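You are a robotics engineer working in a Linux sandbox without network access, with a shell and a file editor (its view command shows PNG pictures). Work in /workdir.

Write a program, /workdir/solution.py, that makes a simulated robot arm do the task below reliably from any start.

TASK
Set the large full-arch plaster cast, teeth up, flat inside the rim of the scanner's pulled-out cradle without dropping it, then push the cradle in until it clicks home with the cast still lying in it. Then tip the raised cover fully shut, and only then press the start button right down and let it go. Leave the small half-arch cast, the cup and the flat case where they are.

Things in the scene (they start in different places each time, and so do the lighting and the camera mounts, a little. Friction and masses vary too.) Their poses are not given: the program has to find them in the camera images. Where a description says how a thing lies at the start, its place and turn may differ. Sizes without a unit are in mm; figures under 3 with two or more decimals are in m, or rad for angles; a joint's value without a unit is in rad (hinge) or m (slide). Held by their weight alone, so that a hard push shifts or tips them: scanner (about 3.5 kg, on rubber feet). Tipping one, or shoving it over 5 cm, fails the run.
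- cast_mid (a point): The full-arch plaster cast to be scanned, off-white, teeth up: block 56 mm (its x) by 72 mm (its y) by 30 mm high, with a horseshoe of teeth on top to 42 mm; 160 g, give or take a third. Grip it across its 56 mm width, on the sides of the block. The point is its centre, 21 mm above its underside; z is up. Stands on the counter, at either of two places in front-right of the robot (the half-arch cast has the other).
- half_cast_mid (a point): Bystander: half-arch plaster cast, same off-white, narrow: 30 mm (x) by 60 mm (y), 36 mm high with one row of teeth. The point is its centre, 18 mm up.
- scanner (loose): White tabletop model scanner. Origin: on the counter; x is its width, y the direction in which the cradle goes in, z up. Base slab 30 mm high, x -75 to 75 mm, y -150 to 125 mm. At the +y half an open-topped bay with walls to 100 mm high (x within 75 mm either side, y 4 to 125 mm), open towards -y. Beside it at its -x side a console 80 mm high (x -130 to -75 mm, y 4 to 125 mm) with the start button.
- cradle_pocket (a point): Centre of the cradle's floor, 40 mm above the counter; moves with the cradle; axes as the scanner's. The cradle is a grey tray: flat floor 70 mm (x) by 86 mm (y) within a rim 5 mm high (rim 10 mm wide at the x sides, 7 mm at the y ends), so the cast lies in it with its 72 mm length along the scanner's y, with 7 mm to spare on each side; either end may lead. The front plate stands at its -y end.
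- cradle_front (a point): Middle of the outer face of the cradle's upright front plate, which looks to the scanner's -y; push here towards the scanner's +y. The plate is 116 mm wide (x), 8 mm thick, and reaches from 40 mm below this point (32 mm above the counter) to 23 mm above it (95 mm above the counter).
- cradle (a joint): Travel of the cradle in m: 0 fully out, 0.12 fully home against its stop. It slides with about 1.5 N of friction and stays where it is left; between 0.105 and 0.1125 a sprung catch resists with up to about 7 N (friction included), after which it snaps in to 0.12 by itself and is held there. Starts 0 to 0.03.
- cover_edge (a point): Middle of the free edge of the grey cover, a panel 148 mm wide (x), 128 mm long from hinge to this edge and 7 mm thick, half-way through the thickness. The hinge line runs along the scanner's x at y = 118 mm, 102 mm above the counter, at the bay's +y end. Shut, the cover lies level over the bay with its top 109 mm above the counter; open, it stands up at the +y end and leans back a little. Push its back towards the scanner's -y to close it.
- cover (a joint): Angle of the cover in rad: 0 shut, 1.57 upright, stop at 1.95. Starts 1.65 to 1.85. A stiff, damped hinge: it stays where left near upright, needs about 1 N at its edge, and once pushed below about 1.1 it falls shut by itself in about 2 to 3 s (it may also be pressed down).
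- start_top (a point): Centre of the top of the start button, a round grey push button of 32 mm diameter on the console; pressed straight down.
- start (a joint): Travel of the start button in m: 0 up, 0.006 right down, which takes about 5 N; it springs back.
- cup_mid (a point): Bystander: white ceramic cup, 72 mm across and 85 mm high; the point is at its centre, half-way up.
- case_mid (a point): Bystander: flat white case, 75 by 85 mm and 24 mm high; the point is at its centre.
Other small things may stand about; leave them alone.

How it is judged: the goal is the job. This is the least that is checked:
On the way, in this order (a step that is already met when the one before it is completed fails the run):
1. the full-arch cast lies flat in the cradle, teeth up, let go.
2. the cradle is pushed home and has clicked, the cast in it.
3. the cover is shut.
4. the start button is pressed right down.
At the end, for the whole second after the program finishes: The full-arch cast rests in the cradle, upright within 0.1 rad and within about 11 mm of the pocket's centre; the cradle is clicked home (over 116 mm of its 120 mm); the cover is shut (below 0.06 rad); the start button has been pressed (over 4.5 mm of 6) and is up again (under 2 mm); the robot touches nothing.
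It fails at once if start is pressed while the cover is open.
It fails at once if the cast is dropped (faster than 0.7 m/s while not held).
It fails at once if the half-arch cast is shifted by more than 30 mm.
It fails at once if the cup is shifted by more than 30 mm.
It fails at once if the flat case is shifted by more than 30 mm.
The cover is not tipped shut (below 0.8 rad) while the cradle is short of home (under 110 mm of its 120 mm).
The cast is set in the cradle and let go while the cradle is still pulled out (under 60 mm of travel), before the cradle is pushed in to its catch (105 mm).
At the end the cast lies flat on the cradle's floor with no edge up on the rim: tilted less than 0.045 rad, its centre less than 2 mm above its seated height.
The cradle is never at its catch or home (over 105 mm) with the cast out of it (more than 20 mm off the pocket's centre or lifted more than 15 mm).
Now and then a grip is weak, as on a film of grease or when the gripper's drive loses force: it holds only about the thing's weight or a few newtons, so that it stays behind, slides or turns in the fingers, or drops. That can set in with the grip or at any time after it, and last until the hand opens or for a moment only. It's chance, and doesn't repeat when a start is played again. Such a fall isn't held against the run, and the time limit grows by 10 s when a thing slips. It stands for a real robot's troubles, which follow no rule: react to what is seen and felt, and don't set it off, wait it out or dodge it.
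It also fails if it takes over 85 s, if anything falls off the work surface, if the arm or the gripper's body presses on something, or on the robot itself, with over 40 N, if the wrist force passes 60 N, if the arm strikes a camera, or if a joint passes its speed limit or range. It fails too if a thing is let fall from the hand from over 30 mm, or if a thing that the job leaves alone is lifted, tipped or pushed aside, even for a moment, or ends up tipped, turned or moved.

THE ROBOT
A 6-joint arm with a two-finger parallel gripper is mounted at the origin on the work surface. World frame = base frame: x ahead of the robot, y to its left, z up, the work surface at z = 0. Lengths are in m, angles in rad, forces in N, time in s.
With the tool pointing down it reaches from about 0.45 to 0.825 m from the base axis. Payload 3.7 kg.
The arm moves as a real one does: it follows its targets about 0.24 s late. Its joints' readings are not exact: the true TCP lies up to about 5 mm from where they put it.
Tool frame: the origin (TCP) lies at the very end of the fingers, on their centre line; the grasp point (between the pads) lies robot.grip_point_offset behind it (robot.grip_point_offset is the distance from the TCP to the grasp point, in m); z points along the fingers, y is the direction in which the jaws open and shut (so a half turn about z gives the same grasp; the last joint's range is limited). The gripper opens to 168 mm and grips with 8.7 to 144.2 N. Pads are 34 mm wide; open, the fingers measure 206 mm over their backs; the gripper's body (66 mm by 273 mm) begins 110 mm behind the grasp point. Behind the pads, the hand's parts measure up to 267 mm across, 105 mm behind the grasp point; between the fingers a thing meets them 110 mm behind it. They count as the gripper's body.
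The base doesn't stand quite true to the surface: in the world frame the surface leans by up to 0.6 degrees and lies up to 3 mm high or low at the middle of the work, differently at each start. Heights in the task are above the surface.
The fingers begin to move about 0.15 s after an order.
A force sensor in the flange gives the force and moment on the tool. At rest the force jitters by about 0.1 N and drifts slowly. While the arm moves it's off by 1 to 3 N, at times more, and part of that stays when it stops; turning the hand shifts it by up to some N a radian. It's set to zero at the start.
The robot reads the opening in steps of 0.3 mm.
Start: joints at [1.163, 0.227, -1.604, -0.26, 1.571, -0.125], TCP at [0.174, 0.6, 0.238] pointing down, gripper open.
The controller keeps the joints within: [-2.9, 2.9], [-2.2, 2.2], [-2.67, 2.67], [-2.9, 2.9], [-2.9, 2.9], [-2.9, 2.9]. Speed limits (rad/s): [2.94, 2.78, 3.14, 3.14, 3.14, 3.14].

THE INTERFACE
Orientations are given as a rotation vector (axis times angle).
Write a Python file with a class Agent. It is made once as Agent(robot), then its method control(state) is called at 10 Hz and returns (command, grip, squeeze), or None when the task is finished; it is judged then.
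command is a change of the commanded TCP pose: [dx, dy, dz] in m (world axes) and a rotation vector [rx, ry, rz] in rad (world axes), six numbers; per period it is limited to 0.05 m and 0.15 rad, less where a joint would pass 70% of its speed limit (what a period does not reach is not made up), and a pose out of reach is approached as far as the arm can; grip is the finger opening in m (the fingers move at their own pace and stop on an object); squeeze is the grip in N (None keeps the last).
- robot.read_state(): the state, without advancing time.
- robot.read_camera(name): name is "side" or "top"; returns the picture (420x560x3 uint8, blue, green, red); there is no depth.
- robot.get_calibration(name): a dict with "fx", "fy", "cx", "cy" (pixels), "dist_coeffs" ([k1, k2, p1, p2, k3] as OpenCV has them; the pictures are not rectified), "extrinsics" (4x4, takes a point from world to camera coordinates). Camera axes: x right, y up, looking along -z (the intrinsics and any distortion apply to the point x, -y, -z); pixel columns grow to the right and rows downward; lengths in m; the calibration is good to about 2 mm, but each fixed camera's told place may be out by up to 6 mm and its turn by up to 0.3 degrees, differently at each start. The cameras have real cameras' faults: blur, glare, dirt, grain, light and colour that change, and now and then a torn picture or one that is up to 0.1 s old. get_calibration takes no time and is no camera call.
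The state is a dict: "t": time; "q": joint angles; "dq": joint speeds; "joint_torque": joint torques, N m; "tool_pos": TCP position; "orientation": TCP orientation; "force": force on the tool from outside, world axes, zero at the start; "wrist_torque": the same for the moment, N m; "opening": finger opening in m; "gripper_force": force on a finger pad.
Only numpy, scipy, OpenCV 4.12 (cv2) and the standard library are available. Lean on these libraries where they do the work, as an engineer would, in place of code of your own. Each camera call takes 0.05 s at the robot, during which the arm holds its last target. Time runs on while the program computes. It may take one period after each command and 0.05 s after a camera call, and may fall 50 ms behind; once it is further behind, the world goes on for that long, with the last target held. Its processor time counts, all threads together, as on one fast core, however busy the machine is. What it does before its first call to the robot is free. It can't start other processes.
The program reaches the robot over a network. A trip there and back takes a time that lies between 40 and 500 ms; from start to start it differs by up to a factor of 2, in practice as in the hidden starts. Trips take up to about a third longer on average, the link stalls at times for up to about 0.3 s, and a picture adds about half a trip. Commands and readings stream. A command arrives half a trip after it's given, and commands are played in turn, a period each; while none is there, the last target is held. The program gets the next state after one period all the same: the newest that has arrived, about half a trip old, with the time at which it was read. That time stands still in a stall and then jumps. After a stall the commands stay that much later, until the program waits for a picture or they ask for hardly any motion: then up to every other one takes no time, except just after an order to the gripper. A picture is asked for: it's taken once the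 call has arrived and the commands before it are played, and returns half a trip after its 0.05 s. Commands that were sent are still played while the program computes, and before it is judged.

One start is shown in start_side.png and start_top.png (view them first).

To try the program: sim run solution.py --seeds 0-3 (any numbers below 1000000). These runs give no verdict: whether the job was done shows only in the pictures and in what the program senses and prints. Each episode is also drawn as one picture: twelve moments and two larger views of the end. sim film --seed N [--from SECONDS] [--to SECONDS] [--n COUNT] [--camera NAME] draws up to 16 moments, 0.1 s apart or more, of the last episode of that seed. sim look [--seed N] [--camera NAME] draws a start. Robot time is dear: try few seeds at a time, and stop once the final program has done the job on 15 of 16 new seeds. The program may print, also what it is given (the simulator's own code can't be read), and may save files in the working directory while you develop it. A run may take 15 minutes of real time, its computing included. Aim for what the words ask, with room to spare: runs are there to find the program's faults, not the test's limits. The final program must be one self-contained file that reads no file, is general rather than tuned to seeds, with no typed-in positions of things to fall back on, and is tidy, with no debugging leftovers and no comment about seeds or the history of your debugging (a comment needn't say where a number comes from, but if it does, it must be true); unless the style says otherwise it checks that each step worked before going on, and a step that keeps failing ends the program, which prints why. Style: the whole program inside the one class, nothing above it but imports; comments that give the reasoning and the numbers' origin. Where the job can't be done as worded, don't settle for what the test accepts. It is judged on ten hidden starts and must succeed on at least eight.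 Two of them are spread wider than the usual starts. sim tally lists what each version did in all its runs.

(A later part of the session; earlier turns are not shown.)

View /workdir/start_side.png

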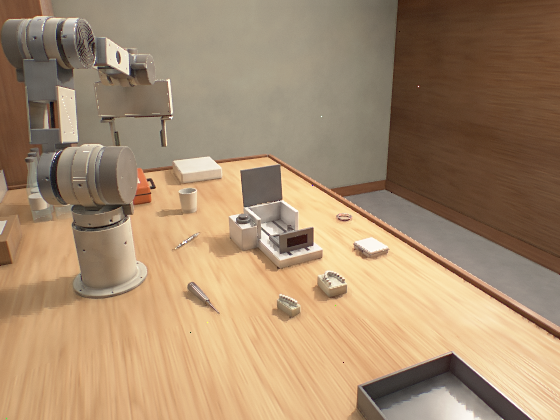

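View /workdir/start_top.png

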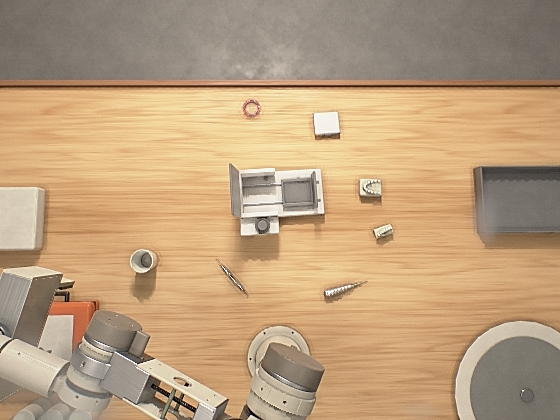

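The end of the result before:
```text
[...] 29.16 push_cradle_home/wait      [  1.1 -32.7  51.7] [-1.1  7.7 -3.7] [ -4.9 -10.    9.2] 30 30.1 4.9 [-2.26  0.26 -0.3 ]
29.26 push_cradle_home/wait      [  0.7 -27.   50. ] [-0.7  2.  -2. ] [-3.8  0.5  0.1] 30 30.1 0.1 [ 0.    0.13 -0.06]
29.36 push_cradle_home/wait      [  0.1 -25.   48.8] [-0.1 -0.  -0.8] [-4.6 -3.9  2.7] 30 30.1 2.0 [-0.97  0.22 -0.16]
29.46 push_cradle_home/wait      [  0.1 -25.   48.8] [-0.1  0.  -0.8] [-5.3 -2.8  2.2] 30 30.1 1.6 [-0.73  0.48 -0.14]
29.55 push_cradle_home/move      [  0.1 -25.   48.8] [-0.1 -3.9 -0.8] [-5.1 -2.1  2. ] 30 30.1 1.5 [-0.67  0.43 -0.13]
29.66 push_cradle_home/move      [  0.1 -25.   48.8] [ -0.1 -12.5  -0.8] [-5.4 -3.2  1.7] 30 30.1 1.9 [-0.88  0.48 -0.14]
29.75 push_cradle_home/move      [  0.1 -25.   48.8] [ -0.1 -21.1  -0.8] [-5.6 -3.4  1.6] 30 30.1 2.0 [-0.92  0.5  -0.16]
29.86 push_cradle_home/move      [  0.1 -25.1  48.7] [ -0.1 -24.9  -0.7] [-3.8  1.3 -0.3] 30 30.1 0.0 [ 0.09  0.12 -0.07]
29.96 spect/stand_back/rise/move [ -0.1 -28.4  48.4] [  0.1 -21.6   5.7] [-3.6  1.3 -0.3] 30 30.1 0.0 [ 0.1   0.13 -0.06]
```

```bash
cd /workdir; md5sum solution.py; for r in 200-203 204-207; do sim run solution.py --seeds $r | sed -E 's/peaks \(.*\): //' | grep -vE "printed|drawn"; done
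```

```text
4d5d33be0448f944a7f0eff9a2804d6e  solution.py
seed 200: ran (50.54 s, 2.02 s of it while the program computed)
  {'wrist_N': 21.4, 'joint_speed': 0.25}
    Done: cast loaded, cradle home, cover shut, start pressed.
seed 201: ran (48.15 s, 2.06 s of it while the program computed)
  {'wrist_N': 18.67, 'joint_speed': 0.3}
    Done: cast loaded, cradle home, cover shut, start pressed.
seed 202: ran (51.45 s, 2.13 s of it while the program computed)
  {'wrist_N': 19.39, 'joint_speed': 0.35}
    Done: cast loaded, cradle home, cover shut, start pressed.
seed 203: ran (52.25 s, 2.2 s of it while the program computed)
  {'wrist_N': 18.1, 'joint_speed': 0.46}
    Done: cast loaded, cradle home, cover shut, start pressed.
4 run
seed 204: ran (50.38 s, 2.1 s of it while the program computed)
  {'wrist_N': 17.76, 'joint_speed': 0.36}
    Done: cast loaded, cradle home, cover shut, start pressed.
seed 205: ran (50.6 s, 1.92 s of it while the program computed)
  {'wrist_N': 18.99, 'joint_speed': 0.49}
    Done: cast loaded, cradle home, cover shut, start pressed.
seed 206: ran (51.09 s, 2.1 s of it while the program computed)
  {'wrist_N': 19.14, 'joint_speed': 0.42}
    Done: cast loaded, cradle home, cover shut, start pressed.
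seed 207: ran (50.62 s, 2.08 s of it while the program computed)
  {'wrist_N': 19.86, 'joint_speed': 0.42}
    Done: cast loaded, cradle home, cover shut, start pressed.
4 run
```

```bash
cd /workdir; for r in 208-211 212-215; do sim run solution.py --seeds $r | sed -E 's/peaks \(.*\): //' | grep -vE "printed|drawn"; done; sim film --seed 200 --from 0 --to 45 --n 16 --camera top
```

```text
seed 208: ran (52.55 s, 2.13 s of it while the program computed)
  {'wrist_N': 26.43, 'joint_speed': 0.26}
    Done: cast loaded, cradle home, cover shut, start pressed.
seed 209: ran (49.07 s, 2.17 s of it while the program computed)
  {'wrist_N': 25.57, 'joint_speed': 0.31}
    Done: cast loaded, cradle home, cover shut, start pressed.
seed 210: ran (50.26 s, 2.17 s of it while the program computed)
  {'wrist_N': 26.13, 'joint_speed': 0.28}
    Done: cast loaded, cradle home, cover shut, start pressed.
seed 211: ran (55.01 s, 3.13 s of it while the program computed)
  {'wrist_N': 19.02, 'joint_speed': 0.47}
    Done: cast loaded, cradle home, cover shut, start pressed.
4 run
seed 212: ran (52.24 s, 2.12 s of it while the program computed)
  {'wrist_N': 18.17, 'joint_speed': 0.36}
    Done: cast loaded, cradle home, cover shut, start pressed.
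seed 213: ran (49.6 s, 2.12 s of it while the program computed)
  {'wrist_N': 18.62, 'joint_speed': 0.26}
    Done: cast loaded, cradle home, cover shut, start pressed.
seed 214: ran (51.28 s, 2.21 s of it while the program computed)
  {'wrist_N': 29.11, 'joint_speed': 0.31}
    Done: cast loaded, cradle home, cover shut, start pressed.
seed 215: ran (50.32 s, 2.09 s of it while the program computed)
  {'wrist_N': 18.71, 'joint_speed': 0.33}
    Done: cast loaded, cradle home, cover shut, start pressed.
4 run
picture: /workdir/pics/part_2_200.png
```

```bash
cd /workdir; cat > ver.py <<'E'
import subprocess,cv2,numpy as np
T=dict(zip(range(200,216),[50.54,48.15,51.45,52.25,50.38,50.6,51.09,50.62,52.55,49.07,50.26,55.01,52.24,49.6,51.28,50.32]))
def film(s,a,b,cam):
    o=subprocess.run(f'sim film --seed {s} --from {a} --to {b} --n 4 --camera {cam}',shell=True,capture_output=True,text=True).stdout
    im=cv2.imread(o.split()[-1]);return [im[y:y+450,x:x+600] for y in(0,450) for x in(0,600)]
rows=[]
for s,t in T.items():
    e=film(s,0,t-.1,'side');h=film(s,t-21.6,t-19.8,'top')
    c=lambda im:cv2.resize(im[130:370,200:460],(325,300),interpolation=cv2.INTER_CUBIC)
    r=cv2.hconcat([c(e[0]),cv2.resize(h[1][130:290,170:370],(375,300),interpolation=cv2.INTER_CUBIC),c(e[3])]);cv2.putText(r,str(s),(3,18),0,.6,(255,0,0),2);rows.append(r)
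for k in(0,1): cv2.imwrite(f'ver{k}.png',cv2.vconcat([cv2.hconcat(rows[8*k+i:8*k+i+2]) for i in range(0,8,2)]))
E
python3 ver.py; ls pics/*_211.png
```

View /workdir/ver0.png

View /workdir/ver1.png

```text
pics/film_57_211.png
pics/part_25_211.png
pics/part_26_211.png
```

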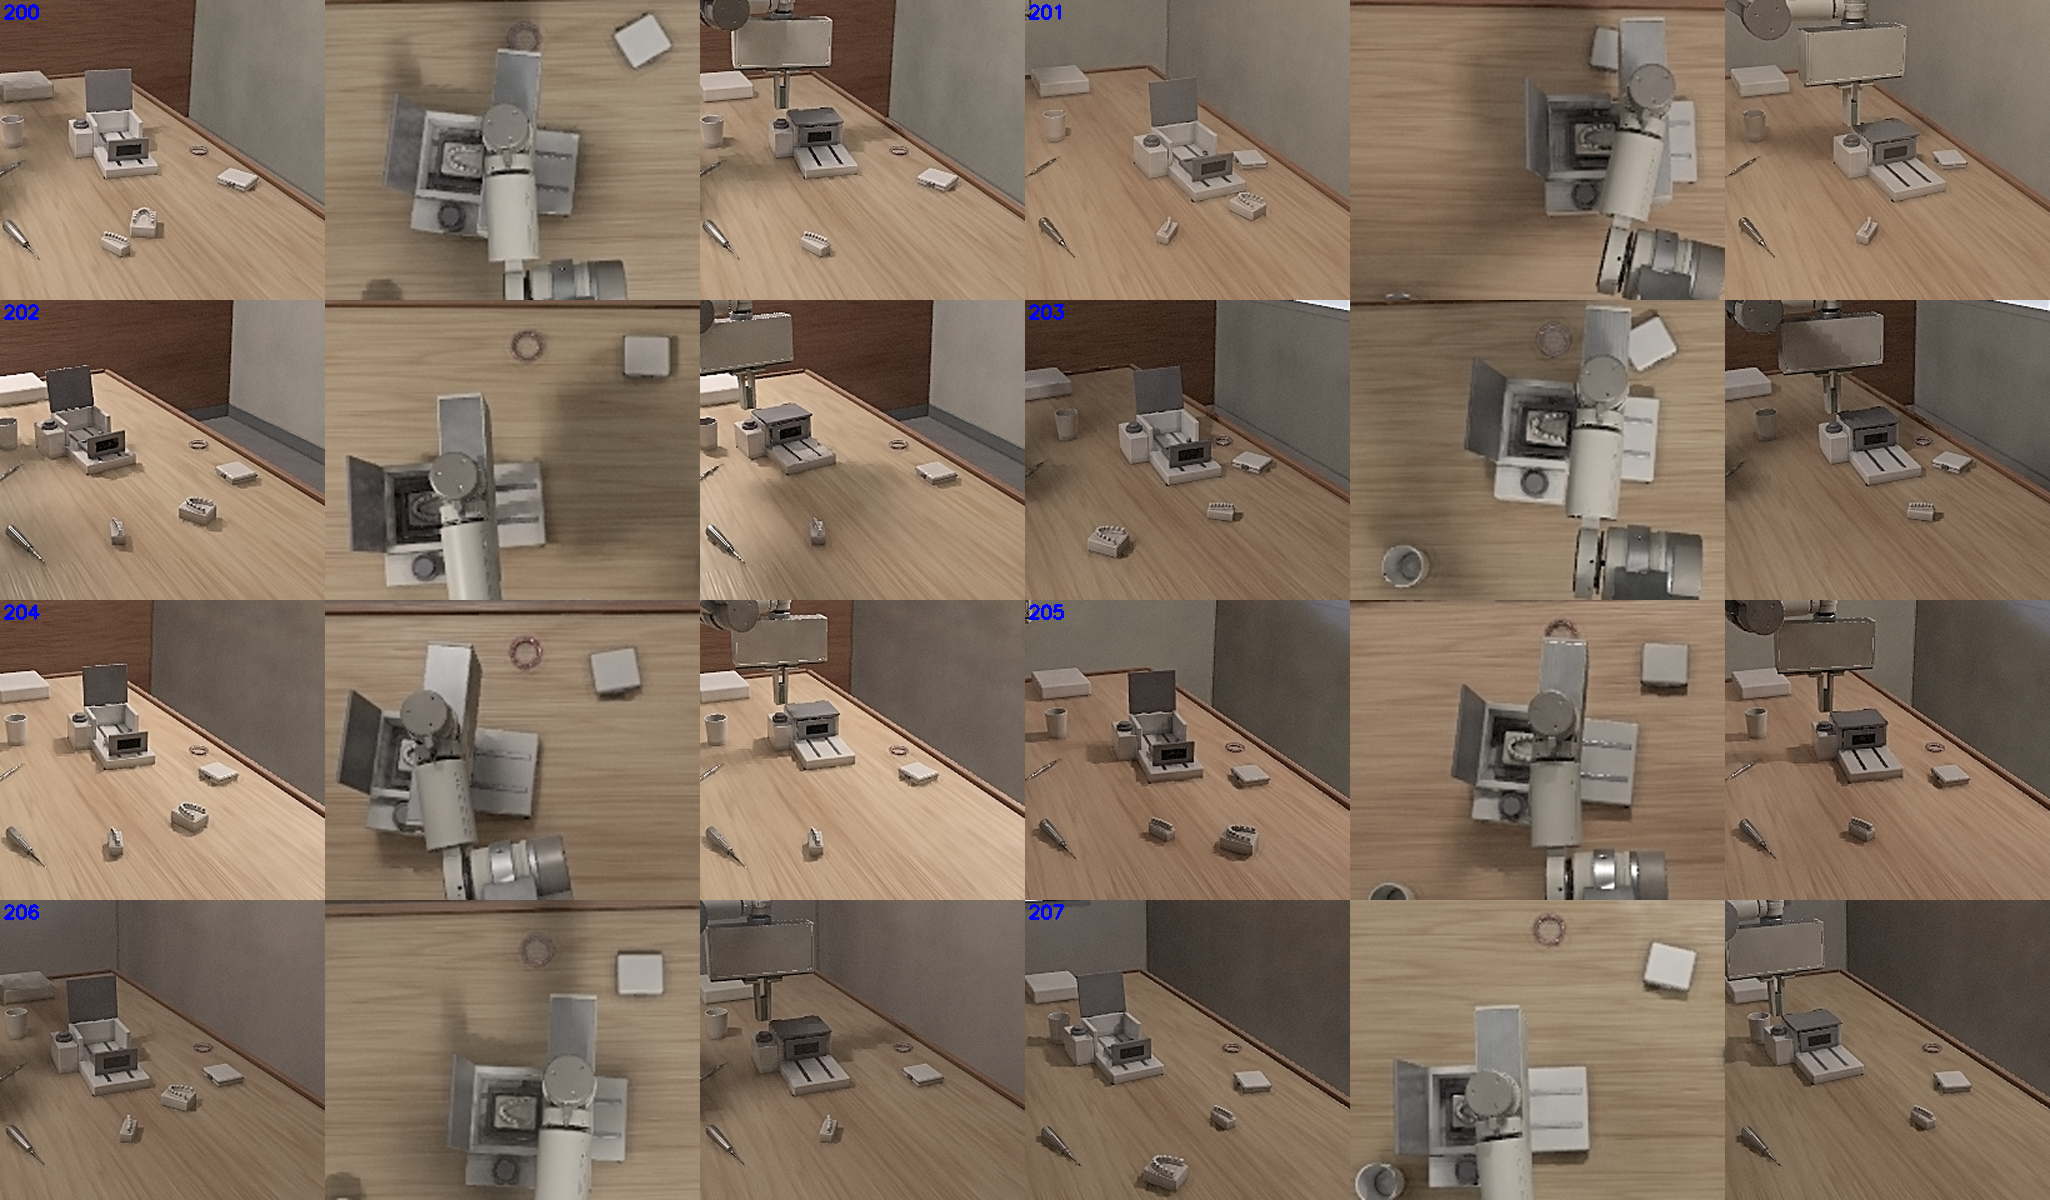

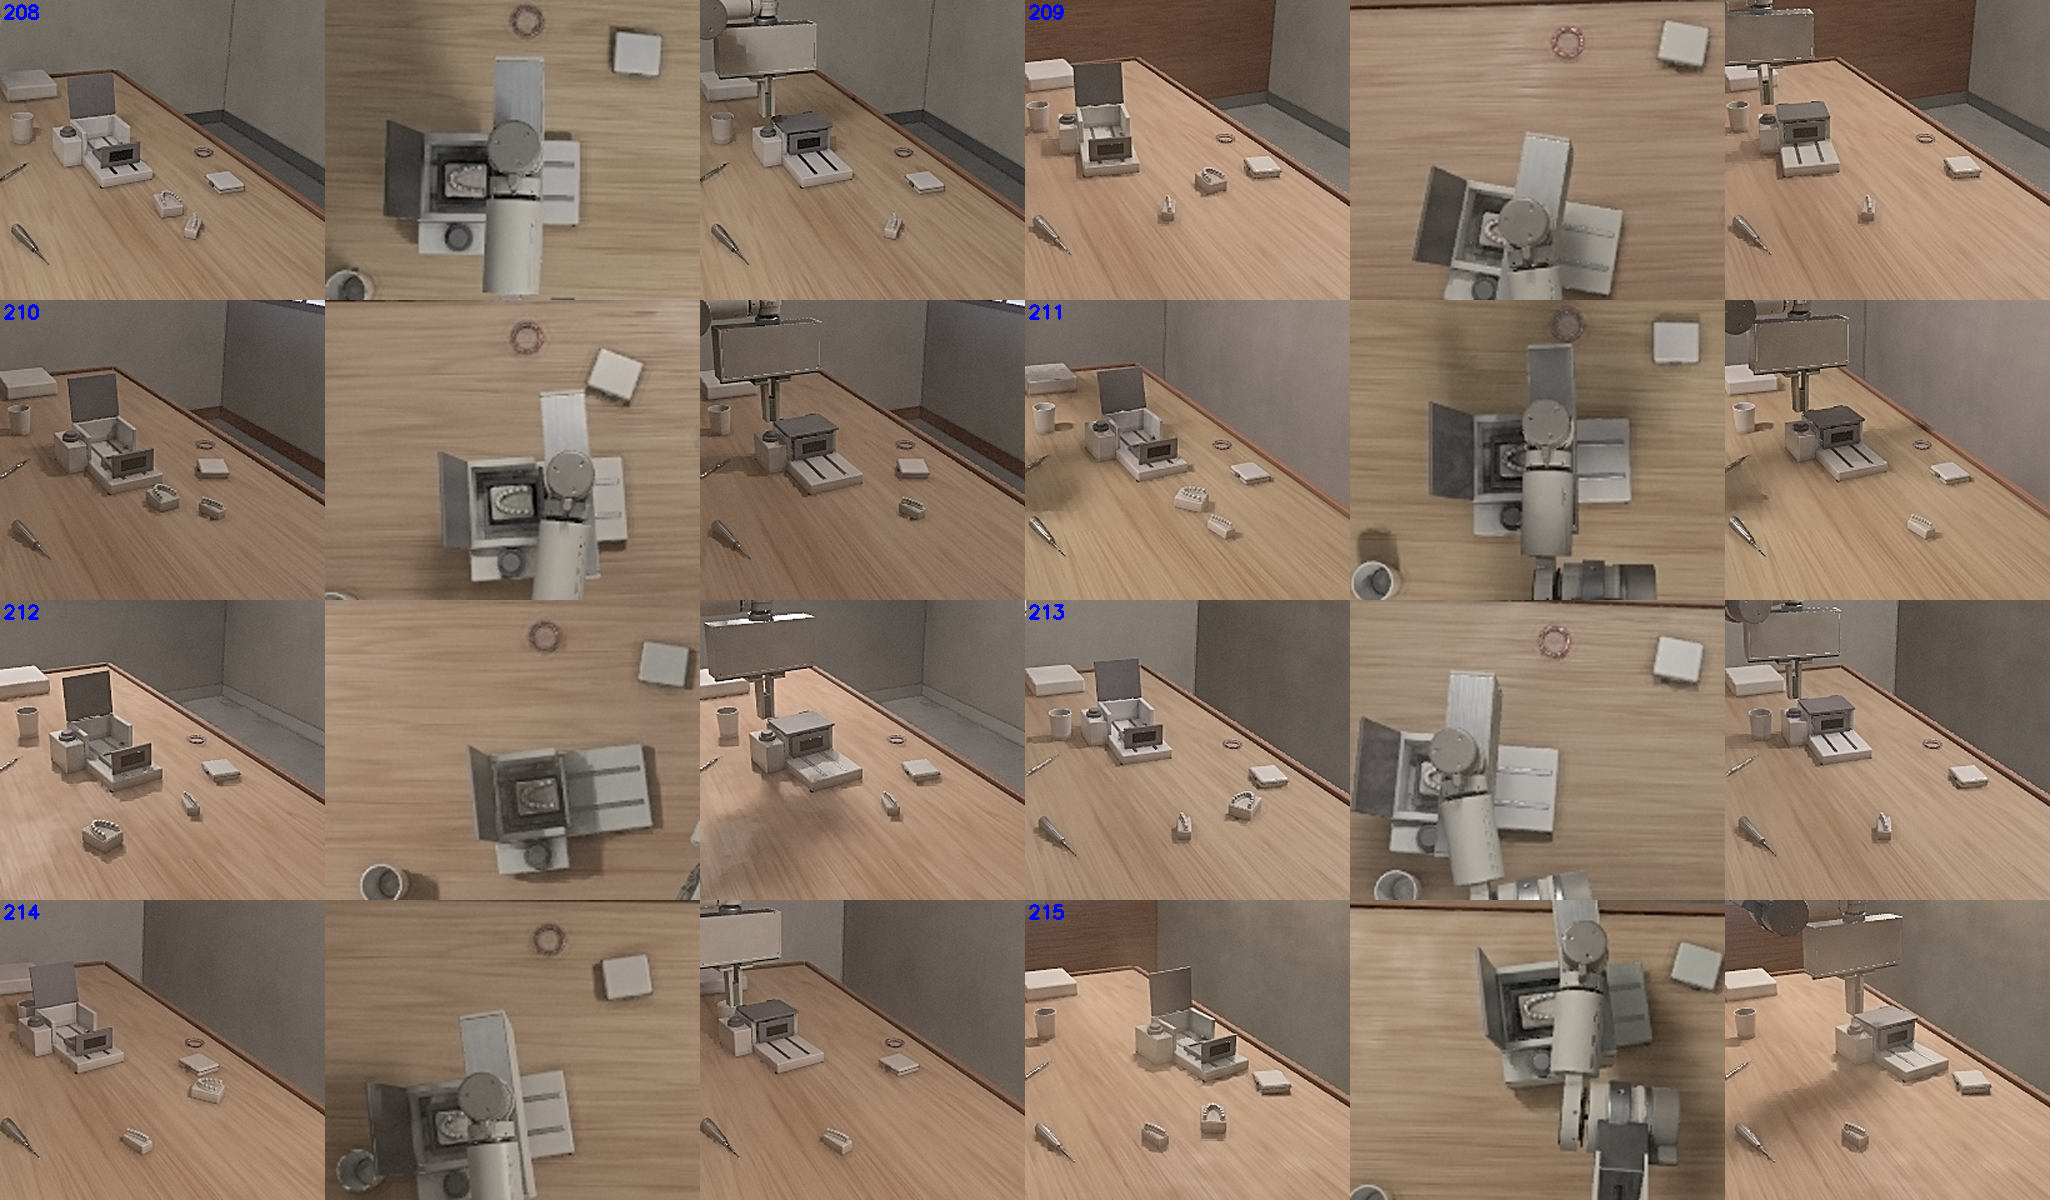

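```bash
cd /workdir; md5sum solution.py; cat > ver2.py <<'E'
exec(open('ver.py').read().split('rows=[]')[0])
rows=[]
for s,t in T.items():
    h=film(s,t-20.6,t-18.2,'top')
    r=cv2.hconcat([cv2.resize(x[140:300,170:370],(300,240),interpolation=cv2.INTER_CUBIC) for x in h[1:]]);cv2.putText(r,str(s),(3,18),0,.6,(255,0,0),2);rows.append(r)
cv2.imwrite('ver2.png',cv2.vconcat([cv2.hconcat(rows[i:i+2]) for i in range(0,16,2)]))
E
python3 ver2.py; sim film --seed 211 --from 20 --to 35 --n 16 --camera top | awk '{print $2}' | xargs -I{} cp {} f211.png; sim tally solution.py | tail -30
```

View /workdir/ver2.png

View /workdir/f211.png

```text
4d5d33be0448f944a7f0eff9a2804d6e  solution.py
versions 1-6: 27 runs
version 7, dev.py: 4 runs, on seeds 20-23; peak wrist force 22 N, highest fall 0 mm, largest shift of a thing to be left alone 0 mm
version 8, dev.py: 1 runs, on seeds 2; peak wrist force 20 N, highest fall 0 mm, largest shift of a thing to be left alone 0 mm
version 9, dev.py: 1 runs, on seeds 4; peak wrist force 17 N, highest fall 76 mm, largest shift of a thing to be left alone 0 mm
version 10, dev.py: 1 runs, on seeds 7; peak wrist force 60 N, highest fall 17 mm, largest shift of a thing to be left alone 0 mm
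version 11, dev.py: 1 runs, on seeds 6; peak wrist force 6 N, highest fall 64 mm, largest shift of a thing to be left alone 0 mm
version 12, dev.py: 1 runs, on seeds 7; peak wrist force 60 N, highest fall 13 mm, largest shift of a thing to be left alone 0 mm
version 13, dev.py: 1 runs, on seeds 8; peak wrist force 17 N, highest fall 55 mm, largest shift of a thing to be left alone 0 mm
version 14, dev.py: 1 runs, on seeds 7; peak wrist force 18 N, highest fall 13 mm, largest shift of a thing to be left alone 0 mm
version 15, solution.py: 4 runs, on seeds 100-103; peak wrist force 25 N, highest fall 0 mm, largest shift of a thing to be left alone 0 mm
version 16, dev.py: 1 runs, on seeds 103; peak wrist force 21 N, highest fall 0 mm, largest shift of a thing to be left alone 0 mm
version 17, dev.py: 2 runs, on seeds 1,103; peak wrist force 20 N, highest fall 0 mm, largest shift of a thing to be left alone 0 mm
version 18, solution.py as it stands: 16 runs, on seeds 200-215; peak wrist force 29 N, highest fall 0 mm, largest shift of a thing to be left alone 0 mm
```

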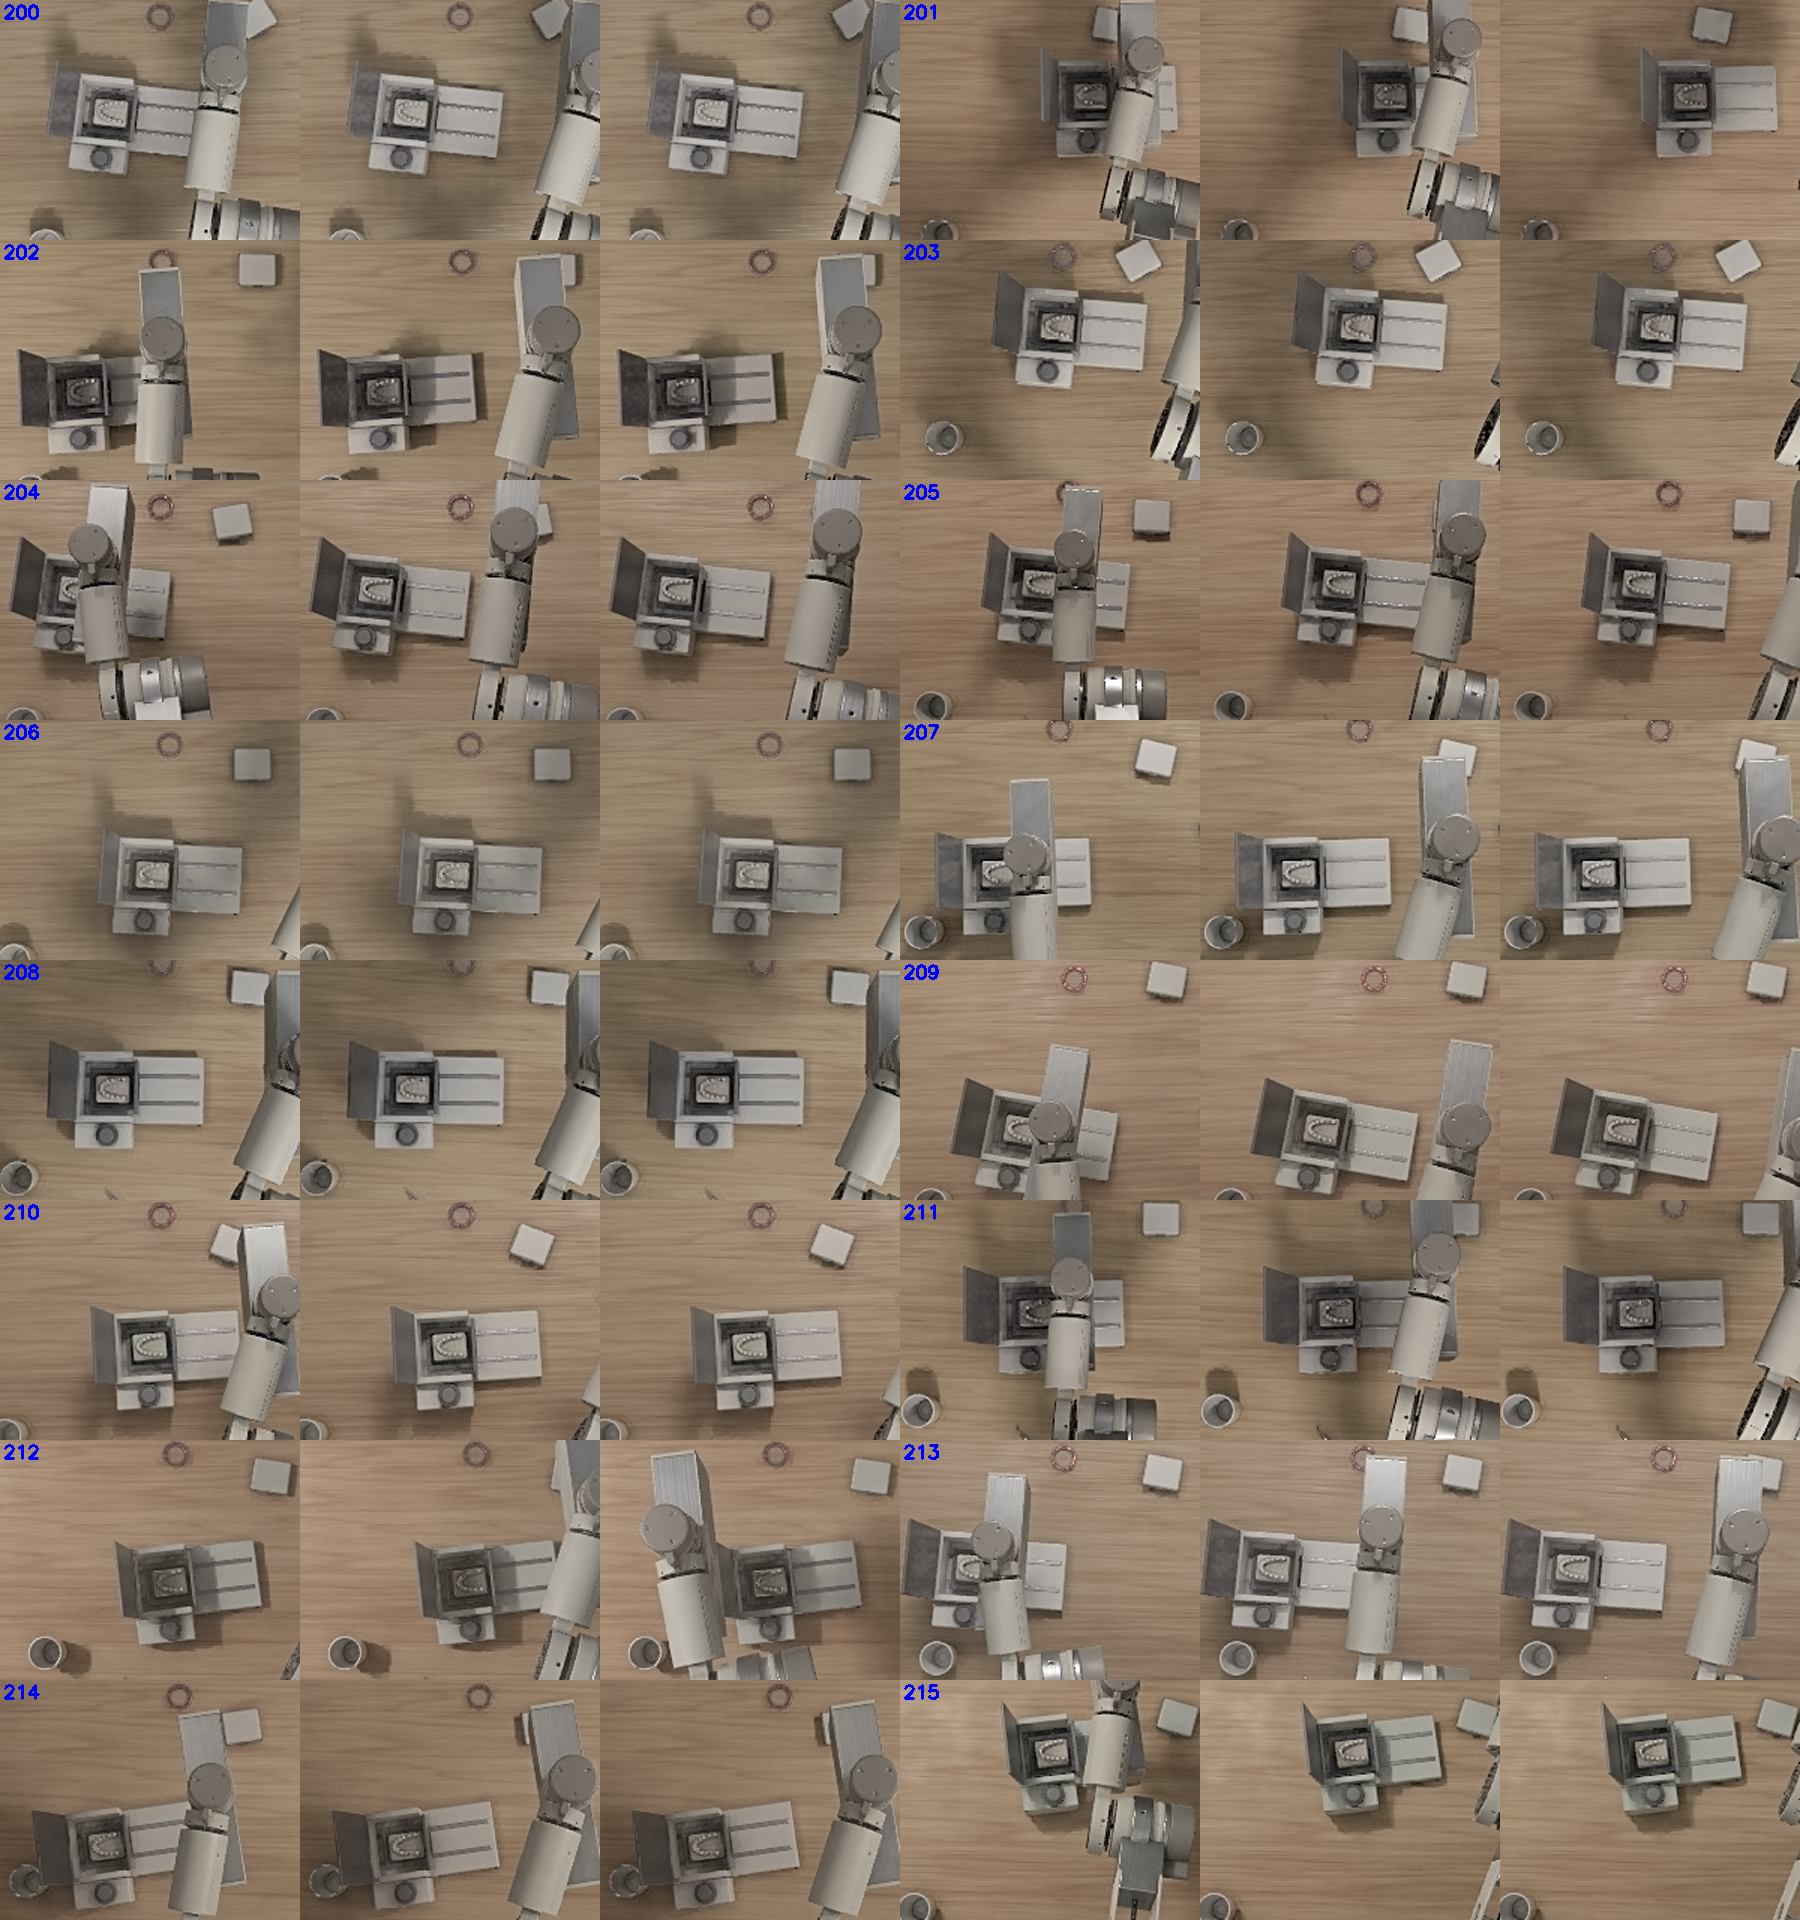

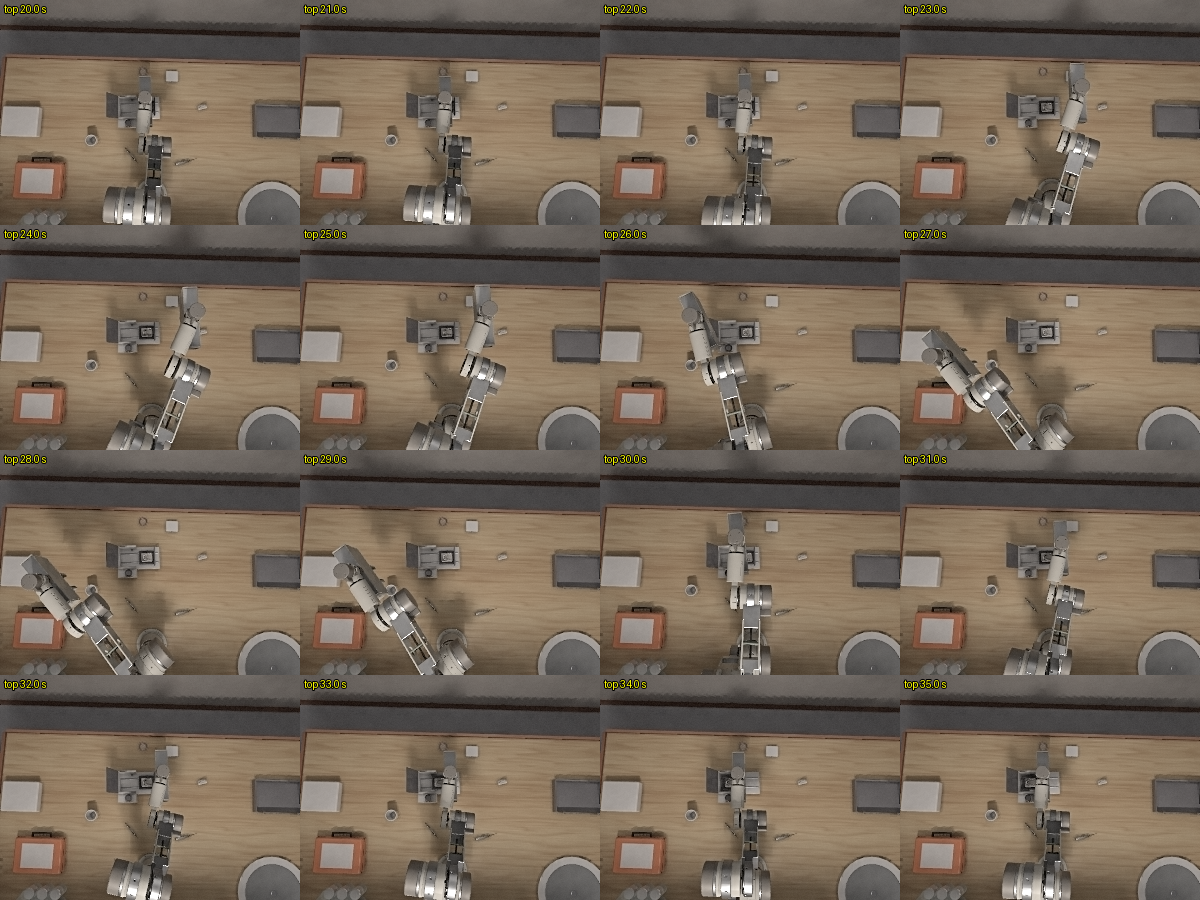

